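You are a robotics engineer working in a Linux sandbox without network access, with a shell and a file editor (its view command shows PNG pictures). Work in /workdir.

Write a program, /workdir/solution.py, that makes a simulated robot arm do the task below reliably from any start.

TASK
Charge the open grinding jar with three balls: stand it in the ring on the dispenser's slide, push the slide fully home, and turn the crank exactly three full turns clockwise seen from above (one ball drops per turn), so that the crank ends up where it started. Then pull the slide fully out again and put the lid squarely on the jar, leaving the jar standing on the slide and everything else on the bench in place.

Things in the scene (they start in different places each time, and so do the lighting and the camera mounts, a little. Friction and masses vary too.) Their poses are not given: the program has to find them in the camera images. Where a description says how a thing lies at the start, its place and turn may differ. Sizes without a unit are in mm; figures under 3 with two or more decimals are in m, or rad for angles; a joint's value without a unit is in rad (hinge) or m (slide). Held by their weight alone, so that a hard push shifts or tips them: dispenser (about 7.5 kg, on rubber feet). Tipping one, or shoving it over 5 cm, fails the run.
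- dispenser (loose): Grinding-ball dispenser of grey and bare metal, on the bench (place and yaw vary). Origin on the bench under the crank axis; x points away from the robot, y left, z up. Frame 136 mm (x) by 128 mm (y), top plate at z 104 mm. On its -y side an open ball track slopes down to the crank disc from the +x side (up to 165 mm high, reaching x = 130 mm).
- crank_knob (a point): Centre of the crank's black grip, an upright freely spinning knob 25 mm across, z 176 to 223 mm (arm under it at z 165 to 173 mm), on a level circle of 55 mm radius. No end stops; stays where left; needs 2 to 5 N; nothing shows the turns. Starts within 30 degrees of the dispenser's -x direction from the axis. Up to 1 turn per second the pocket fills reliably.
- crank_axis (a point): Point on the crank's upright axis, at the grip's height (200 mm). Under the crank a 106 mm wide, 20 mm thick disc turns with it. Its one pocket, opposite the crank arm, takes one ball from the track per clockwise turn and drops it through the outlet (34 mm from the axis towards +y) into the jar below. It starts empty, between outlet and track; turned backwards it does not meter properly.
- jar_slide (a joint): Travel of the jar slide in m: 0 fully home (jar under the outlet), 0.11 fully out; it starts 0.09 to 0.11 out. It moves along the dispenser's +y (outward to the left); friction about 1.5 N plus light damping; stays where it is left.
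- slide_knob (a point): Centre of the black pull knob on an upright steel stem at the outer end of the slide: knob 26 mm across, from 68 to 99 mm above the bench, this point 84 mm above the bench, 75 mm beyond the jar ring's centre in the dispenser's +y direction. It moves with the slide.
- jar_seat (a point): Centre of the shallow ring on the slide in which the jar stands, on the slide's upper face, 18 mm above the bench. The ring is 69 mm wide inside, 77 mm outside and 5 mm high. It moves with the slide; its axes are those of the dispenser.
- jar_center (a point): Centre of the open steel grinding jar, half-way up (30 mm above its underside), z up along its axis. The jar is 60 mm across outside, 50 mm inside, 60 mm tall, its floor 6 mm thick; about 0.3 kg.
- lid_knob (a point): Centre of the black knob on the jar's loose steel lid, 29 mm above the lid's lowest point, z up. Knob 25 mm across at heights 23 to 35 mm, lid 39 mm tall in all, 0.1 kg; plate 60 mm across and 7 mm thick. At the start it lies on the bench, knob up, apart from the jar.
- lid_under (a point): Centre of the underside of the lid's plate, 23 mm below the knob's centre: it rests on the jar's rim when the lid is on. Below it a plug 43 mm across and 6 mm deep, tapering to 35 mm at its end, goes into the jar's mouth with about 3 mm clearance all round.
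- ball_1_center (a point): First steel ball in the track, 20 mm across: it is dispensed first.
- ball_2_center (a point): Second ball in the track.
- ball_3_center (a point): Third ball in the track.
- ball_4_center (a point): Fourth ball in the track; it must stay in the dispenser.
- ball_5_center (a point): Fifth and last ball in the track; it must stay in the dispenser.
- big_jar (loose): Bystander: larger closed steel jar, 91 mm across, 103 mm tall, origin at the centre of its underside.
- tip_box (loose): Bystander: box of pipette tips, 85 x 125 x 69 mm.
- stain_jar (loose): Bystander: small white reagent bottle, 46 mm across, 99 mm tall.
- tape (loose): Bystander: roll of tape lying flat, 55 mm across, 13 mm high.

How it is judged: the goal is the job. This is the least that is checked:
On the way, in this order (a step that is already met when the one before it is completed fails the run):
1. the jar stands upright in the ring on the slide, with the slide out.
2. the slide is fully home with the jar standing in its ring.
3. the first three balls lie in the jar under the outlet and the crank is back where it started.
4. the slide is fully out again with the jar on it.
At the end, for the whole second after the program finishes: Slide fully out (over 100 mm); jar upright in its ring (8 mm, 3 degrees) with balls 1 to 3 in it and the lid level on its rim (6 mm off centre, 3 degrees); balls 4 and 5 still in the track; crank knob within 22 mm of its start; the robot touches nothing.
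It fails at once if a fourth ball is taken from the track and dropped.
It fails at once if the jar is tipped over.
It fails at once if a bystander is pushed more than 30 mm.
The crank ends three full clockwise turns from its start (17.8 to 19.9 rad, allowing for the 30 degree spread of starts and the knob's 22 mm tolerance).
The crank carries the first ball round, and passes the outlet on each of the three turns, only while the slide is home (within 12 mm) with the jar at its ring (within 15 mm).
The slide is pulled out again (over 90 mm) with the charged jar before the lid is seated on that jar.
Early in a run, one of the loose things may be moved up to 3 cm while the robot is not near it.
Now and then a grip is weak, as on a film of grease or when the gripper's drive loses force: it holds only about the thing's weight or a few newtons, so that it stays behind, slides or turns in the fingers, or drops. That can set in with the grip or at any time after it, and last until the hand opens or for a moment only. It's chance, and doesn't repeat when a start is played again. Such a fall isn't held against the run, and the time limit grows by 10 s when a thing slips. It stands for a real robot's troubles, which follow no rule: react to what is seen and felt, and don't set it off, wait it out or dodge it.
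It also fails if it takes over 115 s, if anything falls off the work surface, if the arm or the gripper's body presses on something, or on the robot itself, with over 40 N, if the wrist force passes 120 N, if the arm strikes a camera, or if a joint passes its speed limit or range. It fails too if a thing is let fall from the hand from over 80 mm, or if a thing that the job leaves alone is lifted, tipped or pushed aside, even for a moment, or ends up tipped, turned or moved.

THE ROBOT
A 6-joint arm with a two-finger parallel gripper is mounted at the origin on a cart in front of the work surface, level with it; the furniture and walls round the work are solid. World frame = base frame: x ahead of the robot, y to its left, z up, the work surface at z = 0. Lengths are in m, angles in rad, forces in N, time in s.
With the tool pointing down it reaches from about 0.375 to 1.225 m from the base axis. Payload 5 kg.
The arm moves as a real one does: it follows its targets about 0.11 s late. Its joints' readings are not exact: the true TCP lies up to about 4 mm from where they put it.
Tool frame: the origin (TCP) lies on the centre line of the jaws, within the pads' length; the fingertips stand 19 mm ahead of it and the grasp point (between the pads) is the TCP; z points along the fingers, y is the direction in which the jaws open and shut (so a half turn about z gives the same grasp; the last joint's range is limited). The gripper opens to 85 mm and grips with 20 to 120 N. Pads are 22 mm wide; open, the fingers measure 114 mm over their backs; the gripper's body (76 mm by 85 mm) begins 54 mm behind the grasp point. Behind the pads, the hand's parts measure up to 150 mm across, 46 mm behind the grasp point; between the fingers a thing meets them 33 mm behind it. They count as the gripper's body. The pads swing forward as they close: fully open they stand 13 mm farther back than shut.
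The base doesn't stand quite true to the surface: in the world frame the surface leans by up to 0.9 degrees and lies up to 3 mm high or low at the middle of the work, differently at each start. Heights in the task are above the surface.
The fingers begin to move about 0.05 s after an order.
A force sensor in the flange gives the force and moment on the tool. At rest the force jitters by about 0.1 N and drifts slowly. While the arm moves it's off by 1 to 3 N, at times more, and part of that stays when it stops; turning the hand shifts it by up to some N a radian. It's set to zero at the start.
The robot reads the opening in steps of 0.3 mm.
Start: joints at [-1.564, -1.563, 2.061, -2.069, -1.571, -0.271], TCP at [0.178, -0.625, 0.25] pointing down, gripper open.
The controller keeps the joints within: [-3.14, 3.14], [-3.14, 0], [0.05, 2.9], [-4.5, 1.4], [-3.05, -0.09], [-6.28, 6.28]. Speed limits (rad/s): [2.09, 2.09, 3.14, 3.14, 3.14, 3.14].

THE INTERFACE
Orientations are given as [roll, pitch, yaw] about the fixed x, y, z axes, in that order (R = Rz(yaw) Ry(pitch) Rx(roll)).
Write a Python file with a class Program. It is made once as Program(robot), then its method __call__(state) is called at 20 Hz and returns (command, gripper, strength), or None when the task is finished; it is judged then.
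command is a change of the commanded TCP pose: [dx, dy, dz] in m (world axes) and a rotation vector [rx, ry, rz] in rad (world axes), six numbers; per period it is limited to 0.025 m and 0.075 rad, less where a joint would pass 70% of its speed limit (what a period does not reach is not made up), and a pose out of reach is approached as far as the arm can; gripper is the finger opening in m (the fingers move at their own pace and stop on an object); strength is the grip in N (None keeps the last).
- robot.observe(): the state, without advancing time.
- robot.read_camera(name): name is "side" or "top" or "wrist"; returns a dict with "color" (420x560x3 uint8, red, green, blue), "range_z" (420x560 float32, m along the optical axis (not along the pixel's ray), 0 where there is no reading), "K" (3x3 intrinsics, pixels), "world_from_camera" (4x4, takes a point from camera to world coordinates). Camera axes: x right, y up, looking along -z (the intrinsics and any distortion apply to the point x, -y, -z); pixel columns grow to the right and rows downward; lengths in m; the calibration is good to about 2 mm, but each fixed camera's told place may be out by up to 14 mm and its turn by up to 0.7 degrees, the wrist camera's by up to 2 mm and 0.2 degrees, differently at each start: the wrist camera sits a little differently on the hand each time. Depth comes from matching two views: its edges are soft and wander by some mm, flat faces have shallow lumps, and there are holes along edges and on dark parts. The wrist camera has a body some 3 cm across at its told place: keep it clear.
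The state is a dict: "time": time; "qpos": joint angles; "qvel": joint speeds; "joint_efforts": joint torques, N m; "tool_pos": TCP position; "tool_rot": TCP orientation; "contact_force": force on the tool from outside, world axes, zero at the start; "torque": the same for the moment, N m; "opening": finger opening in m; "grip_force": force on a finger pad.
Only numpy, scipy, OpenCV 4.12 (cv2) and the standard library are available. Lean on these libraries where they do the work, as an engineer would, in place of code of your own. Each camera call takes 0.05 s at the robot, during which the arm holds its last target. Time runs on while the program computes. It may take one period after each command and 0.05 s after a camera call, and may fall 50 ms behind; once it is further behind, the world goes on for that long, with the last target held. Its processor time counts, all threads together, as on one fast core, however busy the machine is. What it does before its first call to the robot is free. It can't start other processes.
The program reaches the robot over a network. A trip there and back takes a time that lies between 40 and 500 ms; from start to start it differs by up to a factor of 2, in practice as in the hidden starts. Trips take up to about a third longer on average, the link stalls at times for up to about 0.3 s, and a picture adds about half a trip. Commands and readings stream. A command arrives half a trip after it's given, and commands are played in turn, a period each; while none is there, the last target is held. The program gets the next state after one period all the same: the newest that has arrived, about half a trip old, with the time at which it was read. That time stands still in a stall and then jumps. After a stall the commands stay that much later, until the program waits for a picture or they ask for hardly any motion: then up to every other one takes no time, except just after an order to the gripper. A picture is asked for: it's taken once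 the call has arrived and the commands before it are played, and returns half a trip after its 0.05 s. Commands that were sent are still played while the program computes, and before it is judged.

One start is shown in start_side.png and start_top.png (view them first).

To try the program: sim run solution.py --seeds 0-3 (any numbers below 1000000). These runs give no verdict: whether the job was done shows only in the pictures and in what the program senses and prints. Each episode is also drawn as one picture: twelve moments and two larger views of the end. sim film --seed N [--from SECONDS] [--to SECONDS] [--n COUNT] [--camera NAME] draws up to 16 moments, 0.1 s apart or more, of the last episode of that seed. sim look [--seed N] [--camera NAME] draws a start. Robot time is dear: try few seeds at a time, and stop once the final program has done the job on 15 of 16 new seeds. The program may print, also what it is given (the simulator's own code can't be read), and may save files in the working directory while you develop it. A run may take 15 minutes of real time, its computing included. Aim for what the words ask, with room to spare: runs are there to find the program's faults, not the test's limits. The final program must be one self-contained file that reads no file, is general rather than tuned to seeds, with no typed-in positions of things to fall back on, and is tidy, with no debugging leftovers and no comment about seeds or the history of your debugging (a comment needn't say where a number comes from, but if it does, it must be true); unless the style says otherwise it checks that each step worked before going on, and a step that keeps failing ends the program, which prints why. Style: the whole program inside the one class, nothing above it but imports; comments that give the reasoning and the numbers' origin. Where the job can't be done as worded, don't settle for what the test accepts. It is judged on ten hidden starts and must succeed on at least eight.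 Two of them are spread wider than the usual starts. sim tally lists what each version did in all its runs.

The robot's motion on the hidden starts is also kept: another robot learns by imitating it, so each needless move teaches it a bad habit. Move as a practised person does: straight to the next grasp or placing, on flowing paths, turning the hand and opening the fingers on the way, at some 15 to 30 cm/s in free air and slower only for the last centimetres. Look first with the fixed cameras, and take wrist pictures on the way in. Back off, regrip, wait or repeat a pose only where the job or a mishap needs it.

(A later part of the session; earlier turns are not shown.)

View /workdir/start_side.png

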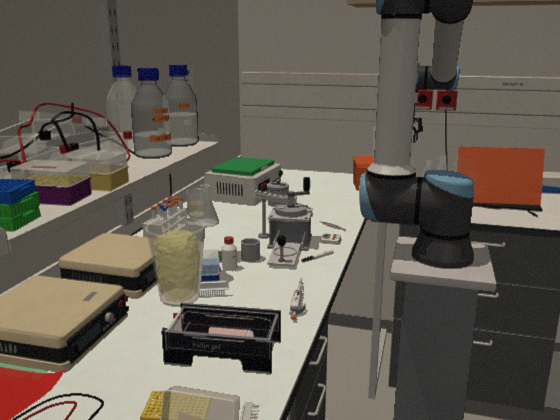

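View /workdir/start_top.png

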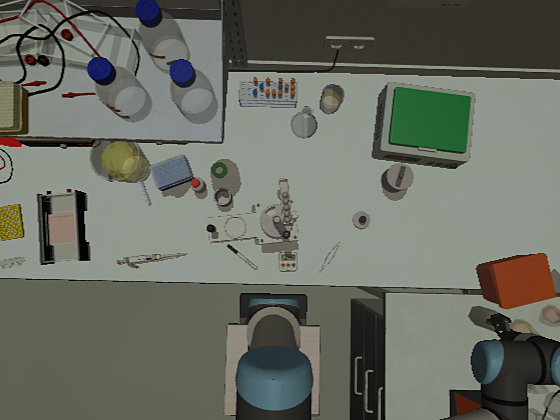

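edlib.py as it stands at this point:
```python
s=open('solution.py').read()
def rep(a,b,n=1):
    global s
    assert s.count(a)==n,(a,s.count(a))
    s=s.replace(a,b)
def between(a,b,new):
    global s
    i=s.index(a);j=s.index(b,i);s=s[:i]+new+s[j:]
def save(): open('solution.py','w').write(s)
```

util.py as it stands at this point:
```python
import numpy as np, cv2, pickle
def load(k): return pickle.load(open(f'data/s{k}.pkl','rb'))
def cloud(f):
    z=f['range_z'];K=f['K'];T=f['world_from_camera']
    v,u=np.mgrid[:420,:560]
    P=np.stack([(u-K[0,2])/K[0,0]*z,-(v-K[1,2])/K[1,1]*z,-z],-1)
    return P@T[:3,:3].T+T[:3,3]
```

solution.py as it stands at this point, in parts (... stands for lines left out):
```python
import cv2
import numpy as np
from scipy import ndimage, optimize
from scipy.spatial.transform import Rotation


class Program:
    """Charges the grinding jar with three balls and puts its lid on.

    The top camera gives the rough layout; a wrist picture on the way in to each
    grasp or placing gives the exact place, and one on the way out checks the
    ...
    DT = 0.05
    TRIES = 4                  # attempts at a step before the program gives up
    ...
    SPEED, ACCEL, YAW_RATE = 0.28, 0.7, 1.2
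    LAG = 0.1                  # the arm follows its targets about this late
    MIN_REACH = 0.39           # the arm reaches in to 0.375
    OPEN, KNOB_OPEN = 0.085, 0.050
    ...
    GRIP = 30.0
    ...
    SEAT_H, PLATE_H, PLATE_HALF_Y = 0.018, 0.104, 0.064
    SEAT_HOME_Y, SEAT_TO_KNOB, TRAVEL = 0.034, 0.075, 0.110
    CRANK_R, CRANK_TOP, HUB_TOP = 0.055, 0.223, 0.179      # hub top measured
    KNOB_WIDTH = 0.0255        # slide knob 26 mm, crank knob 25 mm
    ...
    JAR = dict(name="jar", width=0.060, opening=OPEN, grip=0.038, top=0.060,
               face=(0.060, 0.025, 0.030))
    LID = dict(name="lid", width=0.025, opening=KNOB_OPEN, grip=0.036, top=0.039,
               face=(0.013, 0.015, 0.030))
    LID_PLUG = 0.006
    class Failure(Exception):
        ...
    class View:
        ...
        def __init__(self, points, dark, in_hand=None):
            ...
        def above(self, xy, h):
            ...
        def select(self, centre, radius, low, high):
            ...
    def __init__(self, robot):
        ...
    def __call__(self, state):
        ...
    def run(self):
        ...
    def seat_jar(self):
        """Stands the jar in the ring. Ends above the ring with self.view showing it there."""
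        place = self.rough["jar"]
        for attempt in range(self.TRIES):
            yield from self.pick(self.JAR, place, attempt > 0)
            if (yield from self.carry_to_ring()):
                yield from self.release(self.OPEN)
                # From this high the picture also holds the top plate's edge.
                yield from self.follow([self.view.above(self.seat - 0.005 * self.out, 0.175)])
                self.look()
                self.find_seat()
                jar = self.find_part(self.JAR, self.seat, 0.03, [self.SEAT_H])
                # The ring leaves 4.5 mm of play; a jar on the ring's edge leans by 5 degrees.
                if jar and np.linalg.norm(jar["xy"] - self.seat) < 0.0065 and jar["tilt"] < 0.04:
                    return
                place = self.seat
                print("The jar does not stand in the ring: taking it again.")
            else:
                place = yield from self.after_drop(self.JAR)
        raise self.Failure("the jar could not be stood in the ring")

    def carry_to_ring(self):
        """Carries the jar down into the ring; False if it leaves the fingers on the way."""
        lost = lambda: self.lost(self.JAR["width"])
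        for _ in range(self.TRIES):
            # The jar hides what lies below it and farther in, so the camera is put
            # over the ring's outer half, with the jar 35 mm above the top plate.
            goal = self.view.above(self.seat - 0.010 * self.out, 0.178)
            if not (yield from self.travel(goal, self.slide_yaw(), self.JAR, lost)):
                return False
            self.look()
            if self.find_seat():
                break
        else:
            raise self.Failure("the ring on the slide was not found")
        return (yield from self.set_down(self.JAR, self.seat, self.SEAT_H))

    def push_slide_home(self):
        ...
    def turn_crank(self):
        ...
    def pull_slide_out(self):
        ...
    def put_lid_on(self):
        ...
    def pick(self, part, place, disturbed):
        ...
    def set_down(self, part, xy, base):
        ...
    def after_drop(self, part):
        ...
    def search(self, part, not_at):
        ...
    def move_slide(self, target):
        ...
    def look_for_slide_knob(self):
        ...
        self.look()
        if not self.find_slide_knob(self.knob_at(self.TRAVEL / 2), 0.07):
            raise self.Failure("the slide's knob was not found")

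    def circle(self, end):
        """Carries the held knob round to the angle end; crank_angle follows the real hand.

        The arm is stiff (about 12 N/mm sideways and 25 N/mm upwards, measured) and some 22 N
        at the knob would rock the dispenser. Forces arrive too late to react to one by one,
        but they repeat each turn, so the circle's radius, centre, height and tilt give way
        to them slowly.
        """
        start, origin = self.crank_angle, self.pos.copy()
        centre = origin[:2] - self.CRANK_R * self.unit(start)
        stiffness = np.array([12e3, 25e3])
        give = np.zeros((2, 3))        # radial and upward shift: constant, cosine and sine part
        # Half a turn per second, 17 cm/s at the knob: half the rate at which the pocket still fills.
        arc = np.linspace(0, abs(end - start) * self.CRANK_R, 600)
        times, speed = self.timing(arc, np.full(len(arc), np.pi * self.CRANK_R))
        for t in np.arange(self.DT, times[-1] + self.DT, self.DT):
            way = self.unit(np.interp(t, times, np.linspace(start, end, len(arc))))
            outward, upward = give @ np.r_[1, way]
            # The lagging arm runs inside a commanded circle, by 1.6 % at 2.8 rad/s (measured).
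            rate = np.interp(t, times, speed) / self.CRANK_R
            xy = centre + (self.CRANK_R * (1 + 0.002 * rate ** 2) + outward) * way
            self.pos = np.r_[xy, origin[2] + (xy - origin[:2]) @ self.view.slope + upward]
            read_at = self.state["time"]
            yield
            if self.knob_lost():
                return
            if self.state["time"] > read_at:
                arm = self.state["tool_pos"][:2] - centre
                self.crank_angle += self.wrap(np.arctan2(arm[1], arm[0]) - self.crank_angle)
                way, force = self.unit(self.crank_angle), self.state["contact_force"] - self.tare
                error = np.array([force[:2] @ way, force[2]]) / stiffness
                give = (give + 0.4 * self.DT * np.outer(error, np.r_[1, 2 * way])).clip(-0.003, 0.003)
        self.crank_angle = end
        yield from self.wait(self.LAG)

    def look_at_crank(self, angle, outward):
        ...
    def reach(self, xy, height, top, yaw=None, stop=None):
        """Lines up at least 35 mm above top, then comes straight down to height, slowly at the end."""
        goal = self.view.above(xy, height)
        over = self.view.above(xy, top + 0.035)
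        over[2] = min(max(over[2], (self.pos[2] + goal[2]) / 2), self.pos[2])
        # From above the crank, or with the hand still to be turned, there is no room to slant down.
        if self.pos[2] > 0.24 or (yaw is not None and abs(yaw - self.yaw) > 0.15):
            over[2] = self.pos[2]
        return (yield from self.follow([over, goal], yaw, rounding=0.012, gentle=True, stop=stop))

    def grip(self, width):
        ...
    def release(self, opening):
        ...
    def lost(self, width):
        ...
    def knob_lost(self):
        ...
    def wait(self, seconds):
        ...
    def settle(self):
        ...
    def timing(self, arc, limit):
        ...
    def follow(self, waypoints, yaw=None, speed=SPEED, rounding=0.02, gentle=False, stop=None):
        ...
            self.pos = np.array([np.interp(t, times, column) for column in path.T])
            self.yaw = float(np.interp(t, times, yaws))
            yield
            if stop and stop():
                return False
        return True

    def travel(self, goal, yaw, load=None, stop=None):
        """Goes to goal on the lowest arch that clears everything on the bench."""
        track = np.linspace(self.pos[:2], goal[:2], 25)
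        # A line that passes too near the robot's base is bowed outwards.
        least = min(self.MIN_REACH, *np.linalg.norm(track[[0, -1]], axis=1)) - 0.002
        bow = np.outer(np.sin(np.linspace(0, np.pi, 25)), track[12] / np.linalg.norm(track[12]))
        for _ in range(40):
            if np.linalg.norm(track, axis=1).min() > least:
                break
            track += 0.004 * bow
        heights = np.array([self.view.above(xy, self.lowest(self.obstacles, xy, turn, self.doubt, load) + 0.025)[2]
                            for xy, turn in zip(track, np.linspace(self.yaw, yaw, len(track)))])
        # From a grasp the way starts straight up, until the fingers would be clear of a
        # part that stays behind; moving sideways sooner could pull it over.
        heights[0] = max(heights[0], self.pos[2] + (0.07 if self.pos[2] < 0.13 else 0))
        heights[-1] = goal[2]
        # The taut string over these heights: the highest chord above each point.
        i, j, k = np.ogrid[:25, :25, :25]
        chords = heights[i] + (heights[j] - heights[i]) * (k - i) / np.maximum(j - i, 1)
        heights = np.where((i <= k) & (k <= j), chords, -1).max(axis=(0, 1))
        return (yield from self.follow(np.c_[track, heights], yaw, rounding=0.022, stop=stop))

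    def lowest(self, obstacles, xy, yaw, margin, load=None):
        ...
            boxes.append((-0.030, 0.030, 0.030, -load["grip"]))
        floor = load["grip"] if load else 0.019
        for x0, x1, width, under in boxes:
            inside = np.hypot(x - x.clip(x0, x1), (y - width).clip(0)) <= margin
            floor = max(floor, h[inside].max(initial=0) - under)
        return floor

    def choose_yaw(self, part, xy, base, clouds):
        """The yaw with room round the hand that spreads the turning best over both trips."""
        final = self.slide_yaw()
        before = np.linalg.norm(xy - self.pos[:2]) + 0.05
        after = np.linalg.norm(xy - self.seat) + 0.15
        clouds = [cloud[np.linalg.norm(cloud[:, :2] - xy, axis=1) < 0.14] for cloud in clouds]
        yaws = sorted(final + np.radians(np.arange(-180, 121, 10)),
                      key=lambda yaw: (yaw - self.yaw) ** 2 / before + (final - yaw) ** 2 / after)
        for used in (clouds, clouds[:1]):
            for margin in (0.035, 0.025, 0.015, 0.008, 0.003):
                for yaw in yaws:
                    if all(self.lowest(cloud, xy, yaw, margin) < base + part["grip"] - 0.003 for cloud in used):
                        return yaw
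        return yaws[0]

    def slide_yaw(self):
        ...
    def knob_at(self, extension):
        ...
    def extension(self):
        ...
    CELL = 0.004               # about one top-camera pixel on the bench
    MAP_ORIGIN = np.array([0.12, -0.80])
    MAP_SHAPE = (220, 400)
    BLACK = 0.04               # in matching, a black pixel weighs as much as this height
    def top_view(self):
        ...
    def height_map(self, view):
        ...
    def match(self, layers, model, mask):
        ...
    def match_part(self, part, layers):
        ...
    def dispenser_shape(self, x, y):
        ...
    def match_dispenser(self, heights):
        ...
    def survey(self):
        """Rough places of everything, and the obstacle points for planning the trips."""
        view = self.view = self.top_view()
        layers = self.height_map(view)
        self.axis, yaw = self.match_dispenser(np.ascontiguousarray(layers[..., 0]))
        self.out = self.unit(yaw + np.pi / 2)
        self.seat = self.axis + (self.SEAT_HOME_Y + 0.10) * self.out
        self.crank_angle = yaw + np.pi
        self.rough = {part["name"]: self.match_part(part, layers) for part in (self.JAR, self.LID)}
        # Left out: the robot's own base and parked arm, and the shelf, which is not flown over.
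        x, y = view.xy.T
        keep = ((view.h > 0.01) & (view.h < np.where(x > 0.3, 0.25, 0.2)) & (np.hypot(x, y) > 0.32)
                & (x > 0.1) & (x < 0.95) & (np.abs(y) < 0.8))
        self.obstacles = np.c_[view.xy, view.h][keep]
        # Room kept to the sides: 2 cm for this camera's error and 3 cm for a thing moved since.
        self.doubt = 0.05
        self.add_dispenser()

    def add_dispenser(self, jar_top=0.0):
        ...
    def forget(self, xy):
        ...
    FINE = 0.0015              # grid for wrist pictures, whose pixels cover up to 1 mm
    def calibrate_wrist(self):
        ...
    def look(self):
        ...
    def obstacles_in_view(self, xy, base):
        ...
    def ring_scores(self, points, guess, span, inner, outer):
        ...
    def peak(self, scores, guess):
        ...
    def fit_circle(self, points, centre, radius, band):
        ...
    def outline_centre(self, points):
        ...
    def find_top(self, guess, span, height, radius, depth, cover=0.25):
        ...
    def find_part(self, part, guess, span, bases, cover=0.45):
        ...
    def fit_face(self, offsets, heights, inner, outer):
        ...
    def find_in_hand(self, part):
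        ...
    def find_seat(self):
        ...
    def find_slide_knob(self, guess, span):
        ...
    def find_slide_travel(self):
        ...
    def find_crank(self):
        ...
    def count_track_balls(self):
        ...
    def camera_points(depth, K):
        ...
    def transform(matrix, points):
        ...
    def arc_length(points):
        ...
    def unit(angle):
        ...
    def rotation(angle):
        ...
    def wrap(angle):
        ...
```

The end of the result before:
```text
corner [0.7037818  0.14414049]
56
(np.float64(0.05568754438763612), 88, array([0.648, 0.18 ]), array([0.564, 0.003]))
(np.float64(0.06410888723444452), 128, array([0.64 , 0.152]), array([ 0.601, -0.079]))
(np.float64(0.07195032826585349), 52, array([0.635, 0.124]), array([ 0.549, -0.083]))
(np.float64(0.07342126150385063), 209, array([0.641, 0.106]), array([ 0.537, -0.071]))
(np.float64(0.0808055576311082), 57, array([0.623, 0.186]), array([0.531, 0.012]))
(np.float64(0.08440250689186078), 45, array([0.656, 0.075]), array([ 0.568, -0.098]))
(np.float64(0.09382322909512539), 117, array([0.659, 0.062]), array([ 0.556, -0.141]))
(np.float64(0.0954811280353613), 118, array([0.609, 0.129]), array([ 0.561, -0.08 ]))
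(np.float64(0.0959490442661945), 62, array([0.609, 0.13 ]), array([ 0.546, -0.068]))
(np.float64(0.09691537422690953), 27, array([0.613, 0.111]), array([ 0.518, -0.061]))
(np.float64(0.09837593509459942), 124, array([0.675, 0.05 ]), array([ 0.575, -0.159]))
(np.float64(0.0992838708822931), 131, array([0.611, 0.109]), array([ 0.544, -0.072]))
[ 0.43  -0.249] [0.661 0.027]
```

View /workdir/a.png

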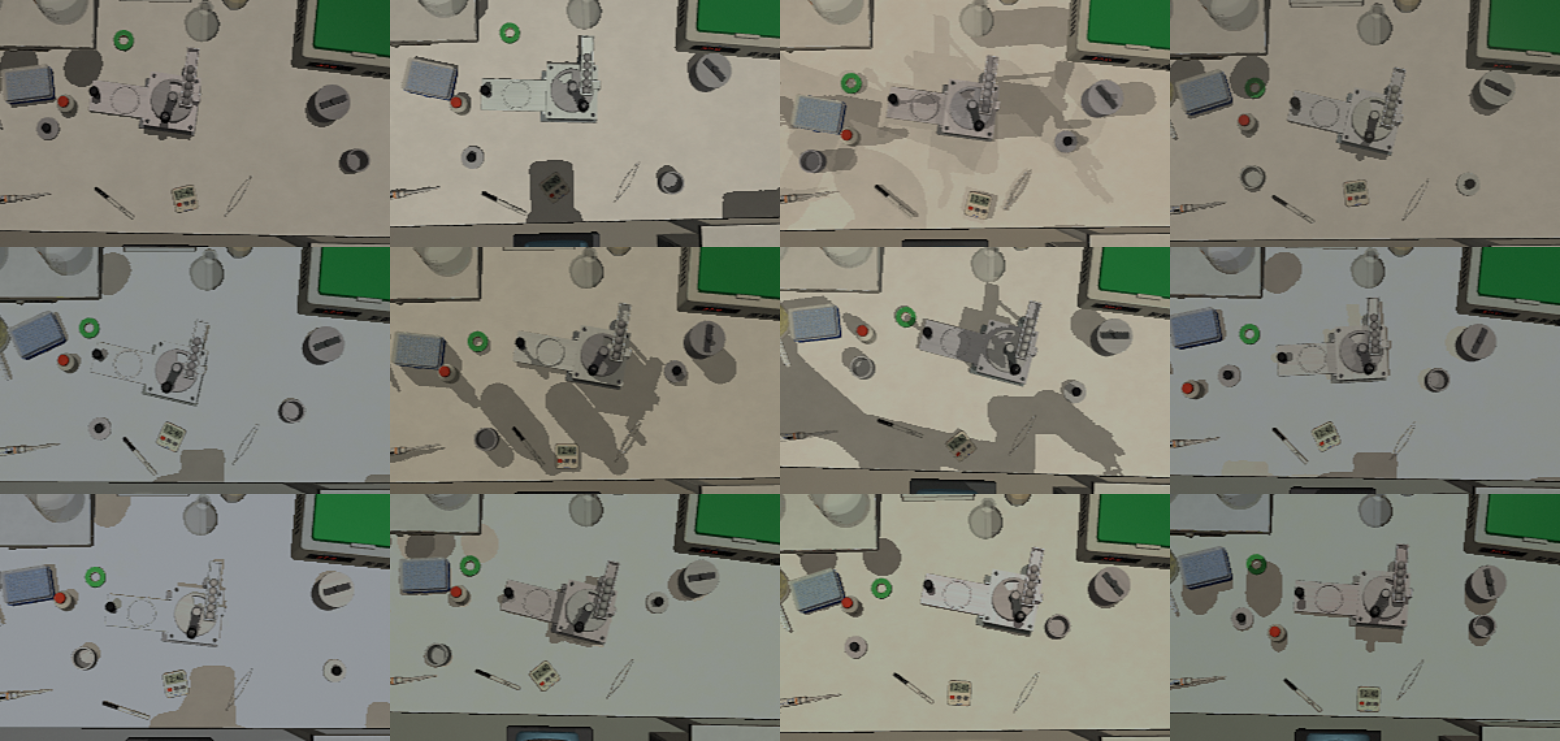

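```bash
cd /workdir; cat > ed7.py <<'E'
from edlib import *
rep("                self.find_seat()\n","")
rep("from scipy import ndimage, optimize\n","from scipy import ndimage, optimize\nfrom scipy.spatial import cKDTree\n")
between("    def travel(","        # From a grasp the way",'''    def travel(self, goal, yaw, load=None, stop=None):
        """Goes to goal on the lowest arch that clears everything on the bench."""
        track, yaws = np.linspace(self.pos[:2], goal[:2], 25), np.linspace(self.yaw, yaw, 25)
        # The line is bowed away from the robot's base or from the shelf if it passes too near.
        bow = 0.004 * np.outer(np.sin(np.linspace(0, np.pi, 25)), track[12] / np.linalg.norm(track[12]))
        for _ in range(40):
            radius, gap = np.linalg.norm(track, axis=1), self.shelf_gap(track, yaws)
            if radius.min() < min(self.MIN_REACH, radius[0], radius[-1]) - 0.002:
                track += bow
            elif gap.min() < min(self.doubt, gap[0], gap[-1]) - 0.005:
                track -= bow
            else:
                break
        # 25 mm of air under the hand and its load.
        heights = np.array([self.view.above(xy, self.lowest(self.obstacles, xy, turn, self.doubt, load) + 0.025)[2]
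                            for xy, turn in zip(track, yaws)])
''')
rep('''    def choose_yaw(''','''    def shelf_gap(self, xy, yaw):
        """Level distance from the wrist camera's body, taken as 20 mm in radius, to the shelf."""
        return self.shelf.query(xy + self.mount[0, 3] * self.unit(yaw).T)[0] - 0.020

    def choose_yaw(''')
rep('''                    if all(self.lowest(cloud, xy, yaw, margin) < base + part["grip"] - 0.003 for cloud in used):
''','''                    floor = max(self.lowest(cloud, xy, yaw, margin) for cloud in used)
                    if floor < base + part["grip"] - 0.003 and self.shelf_gap(xy, yaw) > margin + 0.015:
''')
rep('''        # Room kept to the sides''','''        self.shelf = cKDTree(view.xy[(view.h > 0.28) & (view.h < 0.6) & (x > 0.5)][::3])
        # Room kept to the sides''')
rep("and the shelf, which is not flown over.","and the shelf, which is kept apart\n        # because the hand passes beside it, not over it.")
save()
E
python3 ed7.py; cat solution.py
```

```text
import cv2
import numpy as np
from scipy import ndimage, optimize
from scipy.spatial import cKDTree
from scipy.spatial.transform import Rotation


class Program:
    """Charges the grinding jar with three balls and puts its lid on.

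    The top camera gives the rough layout; a wrist picture on the way in to each
    grasp or placing gives the exact place, and one on the way out checks the
    result. The job is a generator that yields once per control period. The hand
    always points down, so its pose is a position and a yaw. Units: m, rad, s, N.
    Heights are above the bench. Sizes are the task's unless marked "measured"
    (from wrist depth pictures).
    """

    DT = 0.05
    TRIES = 4                  # attempts at a step before the program gives up

    # Motion. At these rates no joint reaches 70 % of its speed limit, so no command is
    # clipped and the program's own sum of them stays the commanded pose.
    SPEED, ACCEL, YAW_RATE = 0.28, 0.7, 1.2
    LAG = 0.1                  # the arm follows its targets about this late
    MIN_REACH = 0.39           # the arm reaches in to 0.375
    OPEN, KNOB_OPEN = 0.085, 0.050
    # Ten times the jar's weight, yet light enough that a jammed part slips before anything is hurt.
    GRIP = 30.0

    # Dispenser, in its own frame.
    SEAT_H, PLATE_H, PLATE_HALF_Y = 0.018, 0.104, 0.064
    SEAT_HOME_Y, SEAT_TO_KNOB, TRAVEL = 0.034, 0.075, 0.110
    CRANK_R, CRANK_TOP, HUB_TOP = 0.055, 0.223, 0.179      # hub top measured
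    KNOB_WIDTH = 0.0255        # slide knob 26 mm, crank knob 25 mm

    # Loose parts. grip: TCP height over the underside, which puts the pads deep on the
    # jar yet above the 5 mm ring, and round the lid's knob with the tips 4 mm above its
    # plate. face: height and radii of the flat ring by which the part is recognised.
    JAR = dict(name="jar", width=0.060, opening=OPEN, grip=0.038, top=0.060,
               face=(0.060, 0.025, 0.030))
    LID = dict(name="lid", width=0.025, opening=KNOB_OPEN, grip=0.036, top=0.039,
               face=(0.013, 0.015, 0.030))
    LID_PLUG = 0.006

    class Failure(Exception):
        """A step has kept failing; the message says why."""

    class View:
        """One picture as points in bench terms: foot point xy and height h over the bench."""

        def __init__(self, points, dark, in_hand=None):
            self.in_hand = in_hand
            # The bench is the commonest level near z = 0; trimming drops the things on it.
            low = points[(np.abs(points[:, 2]) < 0.035) & (points[:, 0] > 0.3)
                         & (points[:, 0] < 0.95) & (np.abs(points[:, 1]) < 0.65)][::5]
            if len(low) < 200:
                raise Program.Failure("the bench is not in the picture")
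            rows = np.c_[low[:, :2], np.ones(len(low))]
            plane = np.array([0, 0, np.percentile(low[:, 2], 35)])
            for band in (0.010, 0.006, 0.004, 0.003):
                keep = np.abs(rows @ plane - low[:, 2]) < band
                plane = np.linalg.lstsq(rows[keep], low[keep, 2], rcond=None)[0]
            self.slope, self.level = plane[:2], plane[2]
            self.h = points[:, 2] - points[:, :2] @ self.slope - self.level
            self.xy = points[:, :2] + self.h[:, None] * self.slope
            self.dark = dark

        def above(self, xy, h):
            """The world point h over the foot point xy, along the bench's normal."""
            return np.r_[xy - h * self.slope, xy @ self.slope + self.level + h]

        def select(self, centre, radius, low, high):
            """Mask of the points within radius of centre and between two heights."""
            offset = self.xy - centre
            return (self.h > low) & (self.h < high) & (np.einsum("ij,ij->i", offset, offset) < radius ** 2)

    def __init__(self, robot):
        self.robot = robot
        self.job = None
        self.opening = self.OPEN

    def __call__(self, state):
        self.state = state
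        if self.job is None:
            self.pos, self.yaw = np.array(state["tool_pos"]), float(state["tool_rot"][2])
            self.job = self.run()
        pos, yaw = self.pos.copy(), self.yaw
        try:
            next(self.job)
        except StopIteration:
            return None
        except self.Failure as reason:
            print(f"Stopped at {state['time']:.1f} s: {reason}")
            return None
        return np.r_[self.pos - pos, 0, 0, self.yaw - yaw], self.opening, self.GRIP

    # ------------------------------------------------------------------ the job

    def run(self):
        self.home = self.pos.copy()
        self.calibrate_wrist()
        self.survey()
        yield from self.seat_jar()
        yield from self.push_slide_home()
        yield from self.turn_crank()
        yield from self.pull_slide_out()
        yield from self.put_lid_on()
        print(f"Done at {self.state['time']:.1f} s: three balls dispensed, slide out, lid on.")

    def seat_jar(self):
        """Stands the jar in the ring. Ends above the ring with self.view showing it there."""
        place = self.rough["jar"]
        for attempt in range(self.TRIES):
            yield from self.pick(self.JAR, place, attempt > 0)
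            if (yield from self.carry_to_ring()):
                yield from self.release(self.OPEN)
                # From this high the picture also holds the top plate's edge.
                yield from self.follow([self.view.above(self.seat - 0.005 * self.out, 0.175)])
                self.look()
                jar = self.find_part(self.JAR, self.seat, 0.03, [self.SEAT_H])
                # The ring leaves 4.5 mm of play; a jar on the ring's edge leans by 5 degrees.
                if jar and np.linalg.norm(jar["xy"] - self.seat) < 0.0065 and jar["tilt"] < 0.04:
                    return
                place = self.seat
                print("The jar does not stand in the ring: taking it again.")
            else:
                place = yield from self.after_drop(self.JAR)
        raise self.Failure("the jar could not be stood in the ring")

    def carry_to_ring(self):
        """Carries the jar down into the ring; False if it leaves the fingers on the way."""
        lost = lambda: self.lost(self.JAR["width"])
        for _ in range(self.TRIES):
            # The jar hides what lies below it and farther in, so the camera is put
            # over the ring's outer half, with the jar 35 mm above the top plate.
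            goal = self.view.above(self.seat - 0.010 * self.out, 0.178)
            if not (yield from self.travel(goal, self.slide_yaw(), self.JAR, lost)):
                return False
            self.look()
            if self.find_seat():
                break
        else:
            raise self.Failure("the ring on the slide was not found")
        return (yield from self.set_down(self.JAR, self.seat, self.SEAT_H))

    def push_slide_home(self):
        """Ends above the crank with self.view showing the dispenser's top."""
        self.find_slide_travel()
        outer = self.knob
        for _ in range(self.TRIES):
            yield from self.move_slide(0.0)
            # From a little outside the axis the picture holds both the crank and the slide's knob.
            yield from self.look_at_crank(self.slide_yaw() + np.pi / 2, 0.005)
            if not self.find_slide_knob(self.knob_at(0.02), 0.04):
                yield from self.look_for_slide_knob()
            if self.extension() < 0.004:
                # Axis to drawn-out knob is the longest baseline for the slide's direction.
                self.out = (outer - self.axis) / np.linalg.norm(outer - self.axis)
                return
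            print(f"The slide is still {self.extension() * 1e3:.0f} mm out: pushing again.")
        raise self.Failure("the slide does not go home")

    def turn_crank(self):
        """Three clockwise turns, counted by the hand's path and confirmed by the camera."""
        end = self.crank_angle - 6 * np.pi
        for _ in range(self.TRIES + 1):
            knob = self.axis + self.CRANK_R * self.unit(self.crank_angle)
            # Pads on the knob's upper 38 mm, tips 11 mm above the crank's arm.
            yield from self.reach(knob, 0.203, self.CRANK_TOP)
            if (yield from self.grip(self.KNOB_WIDTH)):
                yield from self.circle(end)
            yield from self.release(self.KNOB_OPEN)
            inward = self.CRANK_R * self.unit(self.crank_angle) @ self.out
            yield from self.look_at_crank(self.crank_angle, min(inward, 0.0) - 0.008)
            # 0.1 rad is 5.5 mm at the knob.
            if abs(self.crank_angle - end) < 0.1:
                balls = self.count_track_balls()
                if balls != 2:
                    raise self.Failure(f"{balls} balls are in the track after three turns, not 2")
                return
            print(f"The crank is {self.crank_angle - end:.2f} rad short: taking it again.")
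        raise self.Failure("the crank could not be turned three times")

    def pull_slide_out(self):
        """Ends above the slide's knob, with the jar's place in self.jar."""
        for _ in range(self.TRIES):
            yield from self.move_slide(self.TRAVEL)
            yield from self.follow([self.pos + [0, 0, 0.065]])
            self.look()
            if not self.find_slide_knob(self.knob_at(self.TRAVEL - 0.02), 0.04):
                yield from self.look_for_slide_knob()
            if self.extension() > self.TRAVEL - 0.005:
                self.seat = self.knob - self.SEAT_TO_KNOB * self.out
                jar = self.find_part(self.JAR, self.seat, 0.01, [self.SEAT_H], cover=0.25)
                if not jar:
                    raise self.Failure("the jar has not come out with the slide")
                self.jar = jar["xy"]
                # The tallest thing on the lid's way is now known from close by.
                self.add_dispenser(jar_top=self.SEAT_H + self.JAR["top"])
                self.doubt = 0.035
                return
            print(f"The slide is only {self.extension() * 1e3:.0f} mm out: pulling again.")
        raise self.Failure("the slide does not come fully out")

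    def put_lid_on(self):
        place = self.rough["lid"]
        seated = self.SEAT_H + self.JAR["top"] - self.LID_PLUG
        lost = lambda: self.lost(self.LID["width"])
        for attempt in range(self.TRIES):
            yield from self.pick(self.LID, place, attempt > 0)
            # 25 mm short of the jar, so that the lid hides less than half of the rim.
            goal = self.view.above(self.jar - 0.025 * self.out, 0.165)
            held = yield from self.travel(goal, self.slide_yaw(), self.LID, lost)
            if held:
                self.look()
                jar = self.find_part(self.JAR, self.jar, 0.01, [self.SEAT_H], cover=0.25)
                self.jar = jar["xy"] if jar else self.jar
                held = yield from self.set_down(self.LID, self.jar, seated)
            if not held:
                place = yield from self.after_drop(self.LID)
                continue
            yield from self.release(self.KNOB_OPEN)
            yield from self.follow([self.pos + [0, 0, 0.06]])
            self.look()
            lid = self.find_part(self.LID, self.jar, 0.02, [seated])
            # A plug caught on the rim lifts one side by 6 mm, some 0.1 rad.
            if lid and lid["tilt"] < 0.035 and abs(lid["base"] - seated) < 0.003:
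                return
            place = self.jar
            print("The lid does not sit squarely: taking it again.")
        raise self.Failure("the lid could not be put squarely on the jar")

    # ------------------------------------------------------------ manipulation

    def pick(self, part, place, disturbed):
        """Goes to the part that should be near place and closes the fingers on it.

        A part that has been disturbed may have come to rest on the dispenser, at any height.
        """
        bases = np.arange(0, 0.13, 0.006) if disturbed else [0.0]
        self.opening = part["opening"]
        for _ in range(self.TRIES):
            self.forget(place)
            yaw = self.choose_yaw(part, place, 0.0, [self.obstacles])
            height = max(0.2 if disturbed else 0.16, self.lowest(self.obstacles, place, yaw, self.doubt) + 0.02)
            yield from self.travel(self.view.above(place, height), yaw)
            self.look()
            # The top camera may be 3 cm out, and the part may have been moved by 3 cm.
            found = self.find_part(part, place, 0.12 if disturbed else 0.08, bases)
            if not found:
                print(f"The {part['name']} is not where it was expected: looking from above.")
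                place = yield from self.search(part, place)
                continue
            xy, base = found["xy"], found["base"]
            # Neighbours may have been moved too, so the hand's room is checked in this picture.
            near = self.obstacles_in_view(xy, base)
            if self.lowest(near, xy, yaw, 0.008) > base + part["grip"] - 0.005:
                yaw = self.choose_yaw(part, xy, base, [near, self.obstacles])
            yield from self.reach(xy, base + part["grip"], base + part["top"], yaw)
            if (yield from self.grip(part["width"])):
                return
            print(f"No hold on the {part['name']}: trying again.")
            yield from self.release(part["opening"])
            place = xy
        raise self.Failure(f"the {part['name']} could not be picked up")

    def set_down(self, part, xy, base):
        """Lowers the held part until its underside is at height base; False if it slips out."""
        ahead, hang = self.find_in_hand(part)
        return (yield from self.reach(xy - ahead * self.out, base + hang, base + hang, self.slide_yaw(),
                                      stop=lambda: self.lost(part["width"])))

    def after_drop(self, part):
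        """Takes the shut fingers clear of the part and returns where it was last felt."""
        print(f"The {part['name']} has slipped from the fingers at {self.state['time']:.1f} s.")
        if self.pos[2] < 0.14:
            yield from self.follow([np.r_[self.pos[:2], 0.15]])
        return self.lost_at

    def search(self, part, not_at):
        """Takes the arm out of the top camera's way and finds the part somewhere else than not_at."""
        yield from self.travel(self.home, self.yaw)
        yield from self.settle()
        self.view = self.top_view()
        self.view.h[self.view.select(not_at, 0.03, -1, 1)] = 0.2
        return self.match_part(part, self.height_map(self.view))

    def move_slide(self, target):
        """Takes the slide by its knob to the end stop at the given extension and lets go."""
        self.opening = self.KNOB_OPEN
        for _ in range(self.TRIES):
            # The knob is straight-sided up to 92 mm (measured). The tips stay 5 mm above the
            # jar's rim, so that a hand that slips off the knob passes over the jar.
            yield from self.reach(self.knob, 0.102, 0.099, self.slide_yaw())
< truncated lines 296-616 >
...0, 0.07])      # keeps the model compact
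        best = (np.inf,)
        for yaw in np.radians(np.arange(-45, 46, 3)):
            model = self.dispenser_shape(*np.moveaxis(grid @ self.rotation(yaw) + centre, -1, 0))
            mask = cv2.dilate((model > 0).astype(np.uint8), np.ones((7, 7)))
            xy, misfit = self.match(heights, cv2.GaussianBlur(model, (0, 0), 0.8), mask)
            if misfit < best[0]:
                best = misfit, xy - self.rotation(yaw) @ centre, yaw
        if best[0] > 0.045:
            raise self.Failure("the dispenser is not to be seen on the bench")
        return best[1:]

    def survey(self):
        """Rough places of everything, and the obstacle points for planning the trips."""
        view = self.view = self.top_view()
        layers = self.height_map(view)
        self.axis, yaw = self.match_dispenser(np.ascontiguousarray(layers[..., 0]))
        self.out = self.unit(yaw + np.pi / 2)
        self.seat = self.axis + (self.SEAT_HOME_Y + 0.10) * self.out
        self.crank_angle = yaw + np.pi
        self.rough = {part["name"]: self.match_part(part, layers) for part in (self.JAR, self.LID)}
        # Left out: the robot's own base and parked arm, and the shelf, which is kept apart
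        # because the hand passes beside it, not over it.
        x, y = view.xy.T
        keep = ((view.h > 0.01) & (view.h < np.where(x > 0.3, 0.25, 0.2)) & (np.hypot(x, y) > 0.32)
                & (x > 0.1) & (x < 0.95) & (np.abs(y) < 0.8))
        self.obstacles = np.c_[view.xy, view.h][keep]
        self.shelf = cKDTree(view.xy[(view.h > 0.28) & (view.h < 0.6) & (x > 0.5)][::3])
        # Room kept to the sides: 2 cm for this camera's error and 3 cm for a thing moved since.
        self.doubt = 0.05
        self.add_dispenser()

    def add_dispenser(self, jar_top=0.0):
        """Adds the dispenser at its best known pose to the obstacles.

        Its black knobs may give no depth, so they are put wherever they can be.
        """
        local = np.mgrid[-0.07:0.135:0.006, -0.066:0.24:0.006].reshape(2, -1).T
        x, y = local.T
        heights = np.select([(np.abs(np.hypot(x, y) - self.CRANK_R) < 0.013) & (np.abs(y) < -0.85 * x),
                             np.hypot(x.clip(0), y) < 0.013,
                             (np.abs(x) < 0.013) & (y > 0.186) & (y < 0.232),
                             np.hypot(x, y - self.SEAT_HOME_Y - self.TRAVEL) < 0.034],
                            [self.CRANK_TOP, self.HUB_TOP, 0.099, jar_top])
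        heights = np.maximum(heights, self.dispenser_shape(x, y))
        xy = self.axis + local @ self.rotation(self.slide_yaw() - np.pi / 2).T
        self.obstacles = np.vstack([self.obstacles, np.c_[xy, heights][heights > 0]])

    def forget(self, xy):
        """Takes the part to be picked up out of the obstacles."""
        distance = np.linalg.norm(self.obstacles[:, :2] - xy, axis=1)
        self.obstacles = self.obstacles[(distance > 0.056) | (self.obstacles[:, 2] > 0.07)]

    # ------------------------------------------------------------ wrist camera

    FINE = 0.0015              # grid for wrist pictures, whose pixels cover up to 1 mm

    def calibrate_wrist(self):
        """Finds the camera's true place on the hand from the open pads in its picture."""
        picture = self.robot.read_camera("wrist")
        tool = np.eye(4)
        tool[:3, :3] = Rotation.from_euler("xyz", self.state["tool_rot"]).as_matrix()
        tool[:3, 3] = self.state["tool_pos"]
        told = np.linalg.inv(tool) @ picture["world_from_camera"]
        x, y, z = self.transform(told, self.camera_points(picture["range_z"], picture["K"])).T
        pads, half = (z > -0.021) & (z < 0), self.state["opening"] / 2
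        inner = [pads & (np.abs(x) < 0.007) & (np.abs(y - side * half) < 0.006) for side in (-1, 1)]
        self.mount = told.copy()
        if min(face.sum() for face in inner) > 50:
            # The inner faces lie evenly about y = 0; the edges towards the camera at x = 11 mm.
            middle = np.mean([np.median(y[face]) for face in inner])
            edge = pads & (x > 0.005) & (np.abs(np.abs(y - middle) - half - 0.004) < 0.002)
            ahead = np.median(x[edge]) - 0.011 if edge.sum() > 50 else 0.0
            self.mount[:2, 3] -= np.clip([ahead, middle], -0.003, 0.003)
        self.mount_fix = np.linalg.inv(told) @ self.mount

    def look(self):
        """Takes a wrist picture into self.view."""
        picture = self.robot.read_camera("wrist")
        valid = picture["range_z"].ravel() > 0
        points = self.camera_points(picture["range_z"], picture["K"])[valid]
        in_tool = self.transform(self.mount, points)
        # The fingers and what they hold end within 45 mm of the TCP, a little more after a slip.
        x, y, z = in_tool.T
        hand = (z < 0.025) & (np.abs(x) < 0.04) & (np.abs(y) < 0.08)
        if self.opening == 0:
            hand |= (z < 0.06) & (np.hypot(x, y) < 0.042)
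        world = self.transform(picture["world_from_camera"] @ self.mount_fix, points[~hand])
        self.view = self.View(world, None, in_tool[hand])

    def obstacles_in_view(self, xy, base):
        """What the last picture shows round a part, without the part itself."""
        view = self.view
        keep = view.select(xy, 0.14, base + 0.01, 0.25) & ~view.select(xy, 0.05, -1, base + 0.065)
        return np.c_[view.xy, view.h][keep][::4]

    def ring_scores(self, points, guess, span, inner, outer):
        """For a grid of centres round guess, the share of a flat ring or disc that the 2D points fill."""
        reach = int(outer / self.FINE) + 5
        size = int(span / self.FINE) + reach
        cells = np.round((points - guess) / self.FINE).astype(int) + size
        cells = cells[np.all((cells >= 0) & (cells <= 2 * size), axis=1)]
        filled = np.zeros((2 * size + 1, 2 * size + 1), np.float32)
        filled[tuple(cells.T)] = 1
        radius = np.hypot(*np.mgrid[-reach:reach + 1, -reach:reach + 1]) * self.FINE
        on = (radius >= inner) & (radius <= outer)
        # Points just beside the ring count against it, or any flat top would match.
        off = (np.abs(radius - inner + 0.005) < 0.002) | (np.abs(radius - outer - 0.0045) < 0.0025)
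        kernel = on / on.sum() - 0.7 * off / off.sum()
        return cv2.matchTemplate(filled, kernel.astype(np.float32), cv2.TM_CCORR)

    def peak(self, scores, guess):
        """The best centre in a grid from ring_scores, and its score."""
        best = np.unravel_index(np.argmax(scores), scores.shape)
        return guess + (np.array(best) - len(scores) // 2) * self.FINE, float(scores[best])

    def fit_circle(self, points, centre, radius, band):
        """Centre of the circle of known radius through the points within band of it."""
        points = points[np.abs(np.linalg.norm(points - centre, axis=1) - radius) < band]
        if len(points) < 100:
            return centre
        return centre + optimize.least_squares(
            lambda shift: np.linalg.norm(points - centre - shift, axis=1) - radius,
            [0.0, 0.0], loss="soft_l1", f_scale=0.002).x

    def outline_centre(self, points):
        """Centre of a round top from its outline, which holes in the depth leave whole."""
        mean = points.mean(axis=0)
        moments = cv2.moments(cv2.convexHull(((points - mean) * 1e3).astype(np.float32)))
        return mean + np.array([moments["m10"], moments["m01"]]) / max(moments["m00"], 1e-6) * 1e-3

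    def find_top(self, guess, span, height, radius, depth, cover=0.25):
        """Centre of an upright round thing from its topmost stretch, depth deep; None if not seen."""
        points = self.view.xy[self.view.select(guess, 1.5 * span + radius + 0.007, height - depth, height + 0.005)]
        centre, score = self.peak(self.ring_scores(points, guess, span, 0.0, radius), guess)
        if score < cover:
            return None
        return self.outline_centre(points[np.linalg.norm(points - centre, axis=1) < radius + 0.003])

    def find_part(self, part, guess, span, bases, cover=0.45):
        """Place, underside height and tilt of the jar or lid standing at one of the heights bases."""
        near = self.view.select(guess, 1.5 * span + 0.04, 0.005, 0.2)
        points, heights = self.view.xy[near], self.view.h[near]
        face, inner, outer = part["face"]
        tries = []
        for base in bases:
            band = np.abs(heights - base - face - 0.001) < 0.006
            scores = self.ring_scores(points[band], guess, span, inner, outer)
            if part is self.LID:
                # Only the knob tells the lid's plate from the roll of tape, which is as high and wide.
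                knob = points[np.abs(heights - base - part["top"]) < 0.007]
                scores *= self.ring_scores(knob, guess, span, 0.0, 0.012) > 0.15
            tries.append((*self.peak(scores, guess), band))
        xy, score, band = max(tries, key=lambda entry: entry[1])
        if score < cover:
            return None
        band &= np.linalg.norm(points - xy, axis=1) < outer + 0.003
        points, heights = points[band], heights[band]
        xy = self.fit_circle(points, xy, 0.027, 0.006) if part is self.JAR else self.outline_centre(points)
        level, tilt = self.fit_face(points - xy, heights, inner, outer)
        return dict(xy=xy, base=level - face, tilt=tilt)

    def fit_face(self, offsets, heights, inner, outer):
        """Height and tilt of a flat ring, leaving out its edges, which the depth rounds off."""
        distance = np.linalg.norm(offsets, axis=1)
        keep = (distance > inner + 0.001) & (distance < outer - 0.001)
        rows = np.c_[offsets[keep], np.ones(keep.sum())]
        plane = optimize.least_squares(lambda p: rows @ p - heights[keep], [0, 0, np.median(heights)],
                                       loss="soft_l1", f_scale=0.0007).x
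        return plane[2], np.hypot(*plane[:2])

    def find_in_hand(self, part):
        """How far the held part sits towards the camera, and its underside's depth below the TCP.

        Either may have changed by a slip; along the jaws the fingers keep it centred.
        """
        face, _, outer = part["face"]
        x, y, z = self.view.in_hand.T
        # The stretch of the face that is towards the camera and clear of the fingers and the knob.
        strip = (np.abs(y) < 0.012) & (x > 0.018) & (z > -0.03)
        if strip.sum() < 200:
            return 0.0, part["grip"]
        top = strip & (np.abs(z - np.percentile(z[strip], 10)) < 0.0015)
        # The soft depth edge takes about 0.6 mm off the outline (measured).
        ahead = np.percentile(x[top] - np.sqrt(outer ** 2 - y[top] ** 2), 98) + 0.0006
        return ahead, np.median(z[top]) + face

    def find_seat(self):
        """Updates seat from the ring; False, with a guess from the slide's knob, if too little shows."""
        view = self.view
        # The ring stands only 5 mm high, so it is measured from the deck round it.
        deck = view.select(self.seat, 0.12, self.SEAT_H - 0.003, self.SEAT_H + 0.003)
        level = np.median(view.h[deck]) if deck.any() else self.SEAT_H
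        points = view.xy[view.select(self.seat, 0.15, level + 0.0022, level + 0.008)]
        seat, score = self.peak(self.ring_scores(points, self.seat, 0.07, 0.0345, 0.0385), self.seat)
        if score < 0.3:
            if self.find_slide_knob(self.seat + self.SEAT_TO_KNOB * self.out, 0.07):
                self.seat = self.knob - self.SEAT_TO_KNOB * self.out
            return False
        self.seat = self.fit_circle(points, seat, 0.0365, 0.004)
        return True

    def find_slide_knob(self, guess, span):
        """Updates knob; False if it is not in the picture."""
        knob = self.find_top(guess, span, 0.099, 0.012, 0.010, cover=0.4)
        if knob is not None:
            self.knob = knob
        return knob is not None

    def find_slide_travel(self):
        """The slide's direction from ring to knob, and the axis from the top plate's near edge."""
        view = self.view
        if not self.find_slide_knob(self.seat + self.SEAT_TO_KNOB * self.out, 0.025):
            raise self.Failure("the slide's knob was not found")
        self.out = (self.knob - self.seat) / np.linalg.norm(self.knob - self.seat)
        offsets = view.xy[np.abs(view.h - self.PLATE_H) < 0.003] - self.seat
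        along, across = offsets @ self.out, offsets @ [self.out[1], -self.out[0]]
        along = along[(np.abs(across) < 0.04) & (along < -0.045) & (along > -0.09)]
        if len(along) < 100:
            raise self.Failure("the dispenser's top plate was not found")
        self.axis = self.seat + (np.percentile(along, 97) - self.PLATE_HALF_Y) * self.out

    def find_crank(self):
        """Updates axis, and crank_angle to the turn nearest its present value."""
        view = self.view
        # A hub that is partly hidden would give a worse axis than the one already known.
        hub = self.find_top(self.axis, 0.012, self.HUB_TOP, 0.010, 0.003, cover=0.65)
        self.axis = self.axis if hub is None else hub
        knob = self.find_top(self.axis, 0.065, self.CRANK_TOP, 0.012, 0.006)
        if knob is None:
            raise self.Failure("the crank's knob was not found")
        # Soft depth edges eat into the top's far side; the near wall gives a truer centre.
        knob = self.fit_circle(view.xy[view.select(knob, 0.016, 0.19, 0.215)], knob, 0.0125, 0.003)
        arm = knob - self.axis
        self.crank_angle += self.wrap(np.arctan2(arm[1], arm[0]) - self.crank_angle)

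    def count_track_balls(self):
        """The balls queue at 20 mm steps, and their tops stand above the track's floor."""
        view = self.view
        along = np.array([self.out[1], -self.out[0]])
        count = 2
        for x in (0.040, 0.059, 0.078):
            spot = view.select(self.axis + x * along - 0.034 * self.out, 0.004, 0.12, 0.17)
            count += bool(spot.any() and np.median(view.h[spot]) > 0.138 + 0.16 * x)
        return count

    # ---------------------------------------------------------------- geometry

    @staticmethod
    def camera_points(depth, K):
        rows, columns = np.indices(depth.shape, dtype=np.float32)
        return np.stack([(columns - K[0, 2]) / K[0, 0] * depth, (K[1, 2] - rows) / K[1, 1] * depth, -depth],
                        axis=-1).reshape(-1, 3)

    @staticmethod
    def transform(matrix, points):
        return points @ matrix[:3, :3].T + matrix[:3, 3]

    @staticmethod
    def arc_length(points):
        return np.r_[0, np.cumsum(np.linalg.norm(np.diff(points, axis=0), axis=1))]

    @staticmethod
    def unit(angle):
        return np.array([np.cos(angle), np.sin(angle)])

    @staticmethod
    def rotation(angle):
        return np.array([[np.cos(angle), -np.sin(angle)], [np.sin(angle), np.cos(angle)]])

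    @staticmethod
    def wrap(angle):
        return (angle + np.pi) % (2 * np.pi) - np.pi
```

```bash
cd /workdir; export OPENBLAS_NUM_THREADS=1; cat > t8.py <<'E'
from util import *
from solution import Program
import sys
class R:
    def read_camera(s,n): return s.f
for k in range(4,20):
    log,pics,notes=pickle.load(open(f'logs/{k}.pkl','rb'))
    r=R();p=Program(r);p.state=log[0]['st'];W=[(i,w,f) for n,i,w,f in pics if n=='wrist']
    r.f=W[0][2];p.calibrate_wrist();o=[]
    for i,w,r.f in W:
        if w[-2:]==['pick','look'] and 'reach' in log[i]['where']:
            part=p.JAR if 'seat_jar' in w else p.LID;p.opening=part['opening'];p.look()
            j=i
            while 'reach' in log[j]['where']: j+=1
            f=p.find_part(part,log[i]['pos'][:2],.08,np.arange(0,.13,.006));near=p.obstacles_in_view(f['xy'],f['base'])
            o.append((part['name'],round(np.degrees(log[i-1]['yaw'])),round(np.degrees(log[j]['yaw']-log[i-1]['yaw'])),[int(1e3*(p.lowest(near,f['xy'],log[i-1]['yaw'],m)-f['base'])) for m in (.008,.015,.025)]))
    print(k,o)
E
python3 t8.py
```

```text
4 [('jar', 25, 10, [160, 160, 199]), ('lid', 97, 0, [154, 154, 154])]
5 [('jar', -51, 20, [159, 160, 190]), ('lid', 100, 0, [154, 155, 155])]
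6 [('jar', -9, 10, [151, 151, 174]), ('lid', 82, 0, [155, 160, 160])]
7 [('jar', -77, 20, [233, 267, 267]), ('lid', 91, 0, [154, 154, 172])]
8 [('jar', -7, 10, [181, 181, 181]), ('lid', 51, 0, [156, 156, 165])]
9 [('jar', -13, 10, [156, 177, 177]), ('lid', 25, 10, [155, 155, 155])]
10 [('jar', 202, -20, [114, 158, 158]), ('lid', 113, 0, [177, 177, 182])]
11 [('jar', 38, 10, [156, 162, 181]), ('lid', 78, 0, [154, 179, 179])]
12 [('jar', 197, -10, [200, 200, 200]), ('lid', 87, 0, [156, 156, 156])]
13 [('jar', -13, 10, [152, 152, 152]), ('lid', 58, 10, [142, 155, 156])]
14 [('jar', 44, 10, [200, 200, 200]), ('lid', 85, 0, [152, 178, 178])]
15 [('jar', -3, 10, [155, 155, 155]), ('lid', 89, 0, [161, 161, 161])]
16 [('jar', 43, 10, [151, 163, 167]), ('jar', 73, 0, [190, 190, 202])]
17 [('jar', 43, 10, [152, 171, 171]), ('lid', 91, 0, [175, 178, 178]), ('lid', -59, 20, [196, 196, 224])]
18 [('jar', -43, 20, [174, 174, 174]), ('jar', 87, 0, [177, 177, 216]), ('lid', 49, 10, [153, 153, 177]), ('lid', 89, 0, [111, 111, 142])]
19 [('jar', 31, 10, [159, 159, 159])]
```

```bash
cd /workdir; export OPENBLAS_NUM_THREADS=1; cat > ed8.py <<'E'
from edlib import *
between("    def look(self)","    def obstacles_in_view",'''    def look(self):
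        """Takes a wrist picture into self.view."""
        picture = self.robot.read_camera("wrist")
        depth = picture["range_z"]
        valid = depth.ravel() > 0
        points = self.camera_points(depth, picture["K"])
        in_tool = self.transform(self.mount, points)
        # The fingers end 19 mm ahead of the TCP and a held part 38 mm, or more after a slip.
        x, y, z = in_tool.T
        hand = valid & (z < 0.025) & (np.abs(x) < 0.04) & (np.abs(y) < 0.08)
        if self.opening == 0:
            hand |= valid & (z < 0.06) & (np.hypot(x, y) < 0.042)
        # The soft edges round the hand would read as things floating between it and the bench.
        fringe = cv2.dilate(hand.reshape(depth.shape).astype(np.uint8), np.ones((13, 13))).ravel() > 0
        world = self.transform(picture["world_from_camera"] @ self.mount_fix, points[valid & ~fringe])
        self.view = self.View(world, in_hand=in_tool[hand])

''')
rep("def __init__(self, points, dark, in_hand=None):\n            self.in_hand = in_hand\n","def __init__(self, points, dark=None, in_hand=None):\n            self.dark, self.in_hand = dark, in_hand\n")
rep("            self.dark = dark\n","")
between("        goal = self.view.above(xy, height)\n","    def grip(",'''        goal, over = self.view.above(xy, height), self.view.above(xy, top + 0.035)
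        rise = [np.r_[self.pos[:2], over[2]]] if self.pos[2] < over[2] - 0.005 else []
        # From above the crank, or with the hand still to be turned, there is no room to slant down.
        level = self.pos[2] > 0.24 or (yaw is not None and abs(yaw - self.yaw) > 0.15)
        over[2] = max(over[2], self.pos[2] if level else (self.pos[2] + goal[2]) / 2)
        return (yield from self.follow([*rise, over, goal], yaw, rounding=0.012, gentle=True, stop=stop))

''')
rep('''Sizes are the task's unless marked "measured"
    (from wrist depth pictures).''','''Figures marked "measured" come from this robot's
    pictures and readings; the main sizes of the things and the hand are the task's.''')
rep('''        The arm is stiff (about 12 N/mm sideways and 25 N/mm upwards, measured) and some 22 N
        at the knob would rock the dispenser. Forces arrive too late to react to one by one,
        but they repeat each turn, so the circle's radius, centre, height and tilt give way
        to them slowly.''','''        The arm is stiff (roughly 12 N/mm sideways and 25 N/mm upwards, from force readings)
        and some 22 N at the knob would rock the dispenser (74 N x 0.06 m / 0.2 m). Forces
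        arrive too late to react to one by one, but they repeat each turn, so the circle's
        radius, centre, height and tilt give way to them, over about one turn.''')
between("    def count_track_balls","    # ------------------------------------------------------------",'''    def count_track_balls(self):
        """Balls left in the track, given that the first two places of the queue are taken.

        The next three places are out of the crank's way. The limit lies midway between
        the sloping floor and the tops of balls on it (all measured).
        """
        view = self.view
        along = self.unit(self.slide_yaw() - np.pi / 2)
        count = 2
        for x in (0.040, 0.059, 0.078):
            spot = view.select(self.axis + x * along - 0.034 * self.out, 0.004, 0.12, 0.17)
            count += bool(spot.any() and np.median(view.h[spot]) > 0.138 + 0.16 * x)
        return count

''')
rep('''        """Stands the jar in the ring. Ends''','''        """Stands the jar in the ring. Ends''')
rep("    def put_lid_on(self):\n",'    def put_lid_on(self):\n        """Ends with the open hand clear above the lid."""\n')
save()
E
python3 ed8.py; python3 t8.py
```

```text
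4 [('jar', 25, 10, [19, 19, 19]), ('lid', 97, 0, [18, 18, 32])]
5 [('jar', -51, 20, [19, 19, 19]), ('lid', 100, 0, [19, 19, 19])]
6 [('jar', -9, 10, [19, 45, 83]), ('lid', 82, 0, [19, 19, 19])]
7 [('jar', -77, 20, [19, 19, 19]), ('lid', 91, 0, [19, 19, 19])]
8 [('jar', -7, 10, [19, 30, 30]), ('lid', 51, 0, [19, 19, 19])]
9 [('jar', -13, 10, [19, 19, 19]), ('lid', 25, 10, [19, 19, 19])]
10 [('jar', 202, -20, [19, 19, 19]), ('lid', 113, 0, [19, 19, 19])]
11 [('jar', 38, 10, [19, 19, 19]), ('lid', 78, 0, [19, 19, 19])]
12 [('jar', 197, -10, [19, 19, 19]), ('lid', 87, 0, [19, 19, 19])]
13 [('jar', -13, 10, [19, 19, 29]), ('lid', 58, 10, [19, 19, 19])]
14 [('jar', 44, 10, [32, 32, 38]), ('lid', 85, 0, [19, 19, 19])]
15 [('jar', -3, 10, [19, 19, 30]), ('lid', 89, 0, [19, 19, 19])]
16 [('jar', 43, 10, [19, 19, 29]), ('jar', 73, 0, [19, 19, 19])]
17 [('jar', 43, 10, [19, 19, 29]), ('lid', 91, 0, [19, 19, 36]), ('lid', -59, 20, [19, 19, 19])]
18 [('jar', -43, 20, [19, 19, 37]), ('jar', 87, 0, [-1, -1, 25]), ('lid', 49, 10, [18, 18, 18]), ('lid', 89, 0, [-59, -31, -30])]
19 [('jar', 31, 10, [19, 31, 32])]
```

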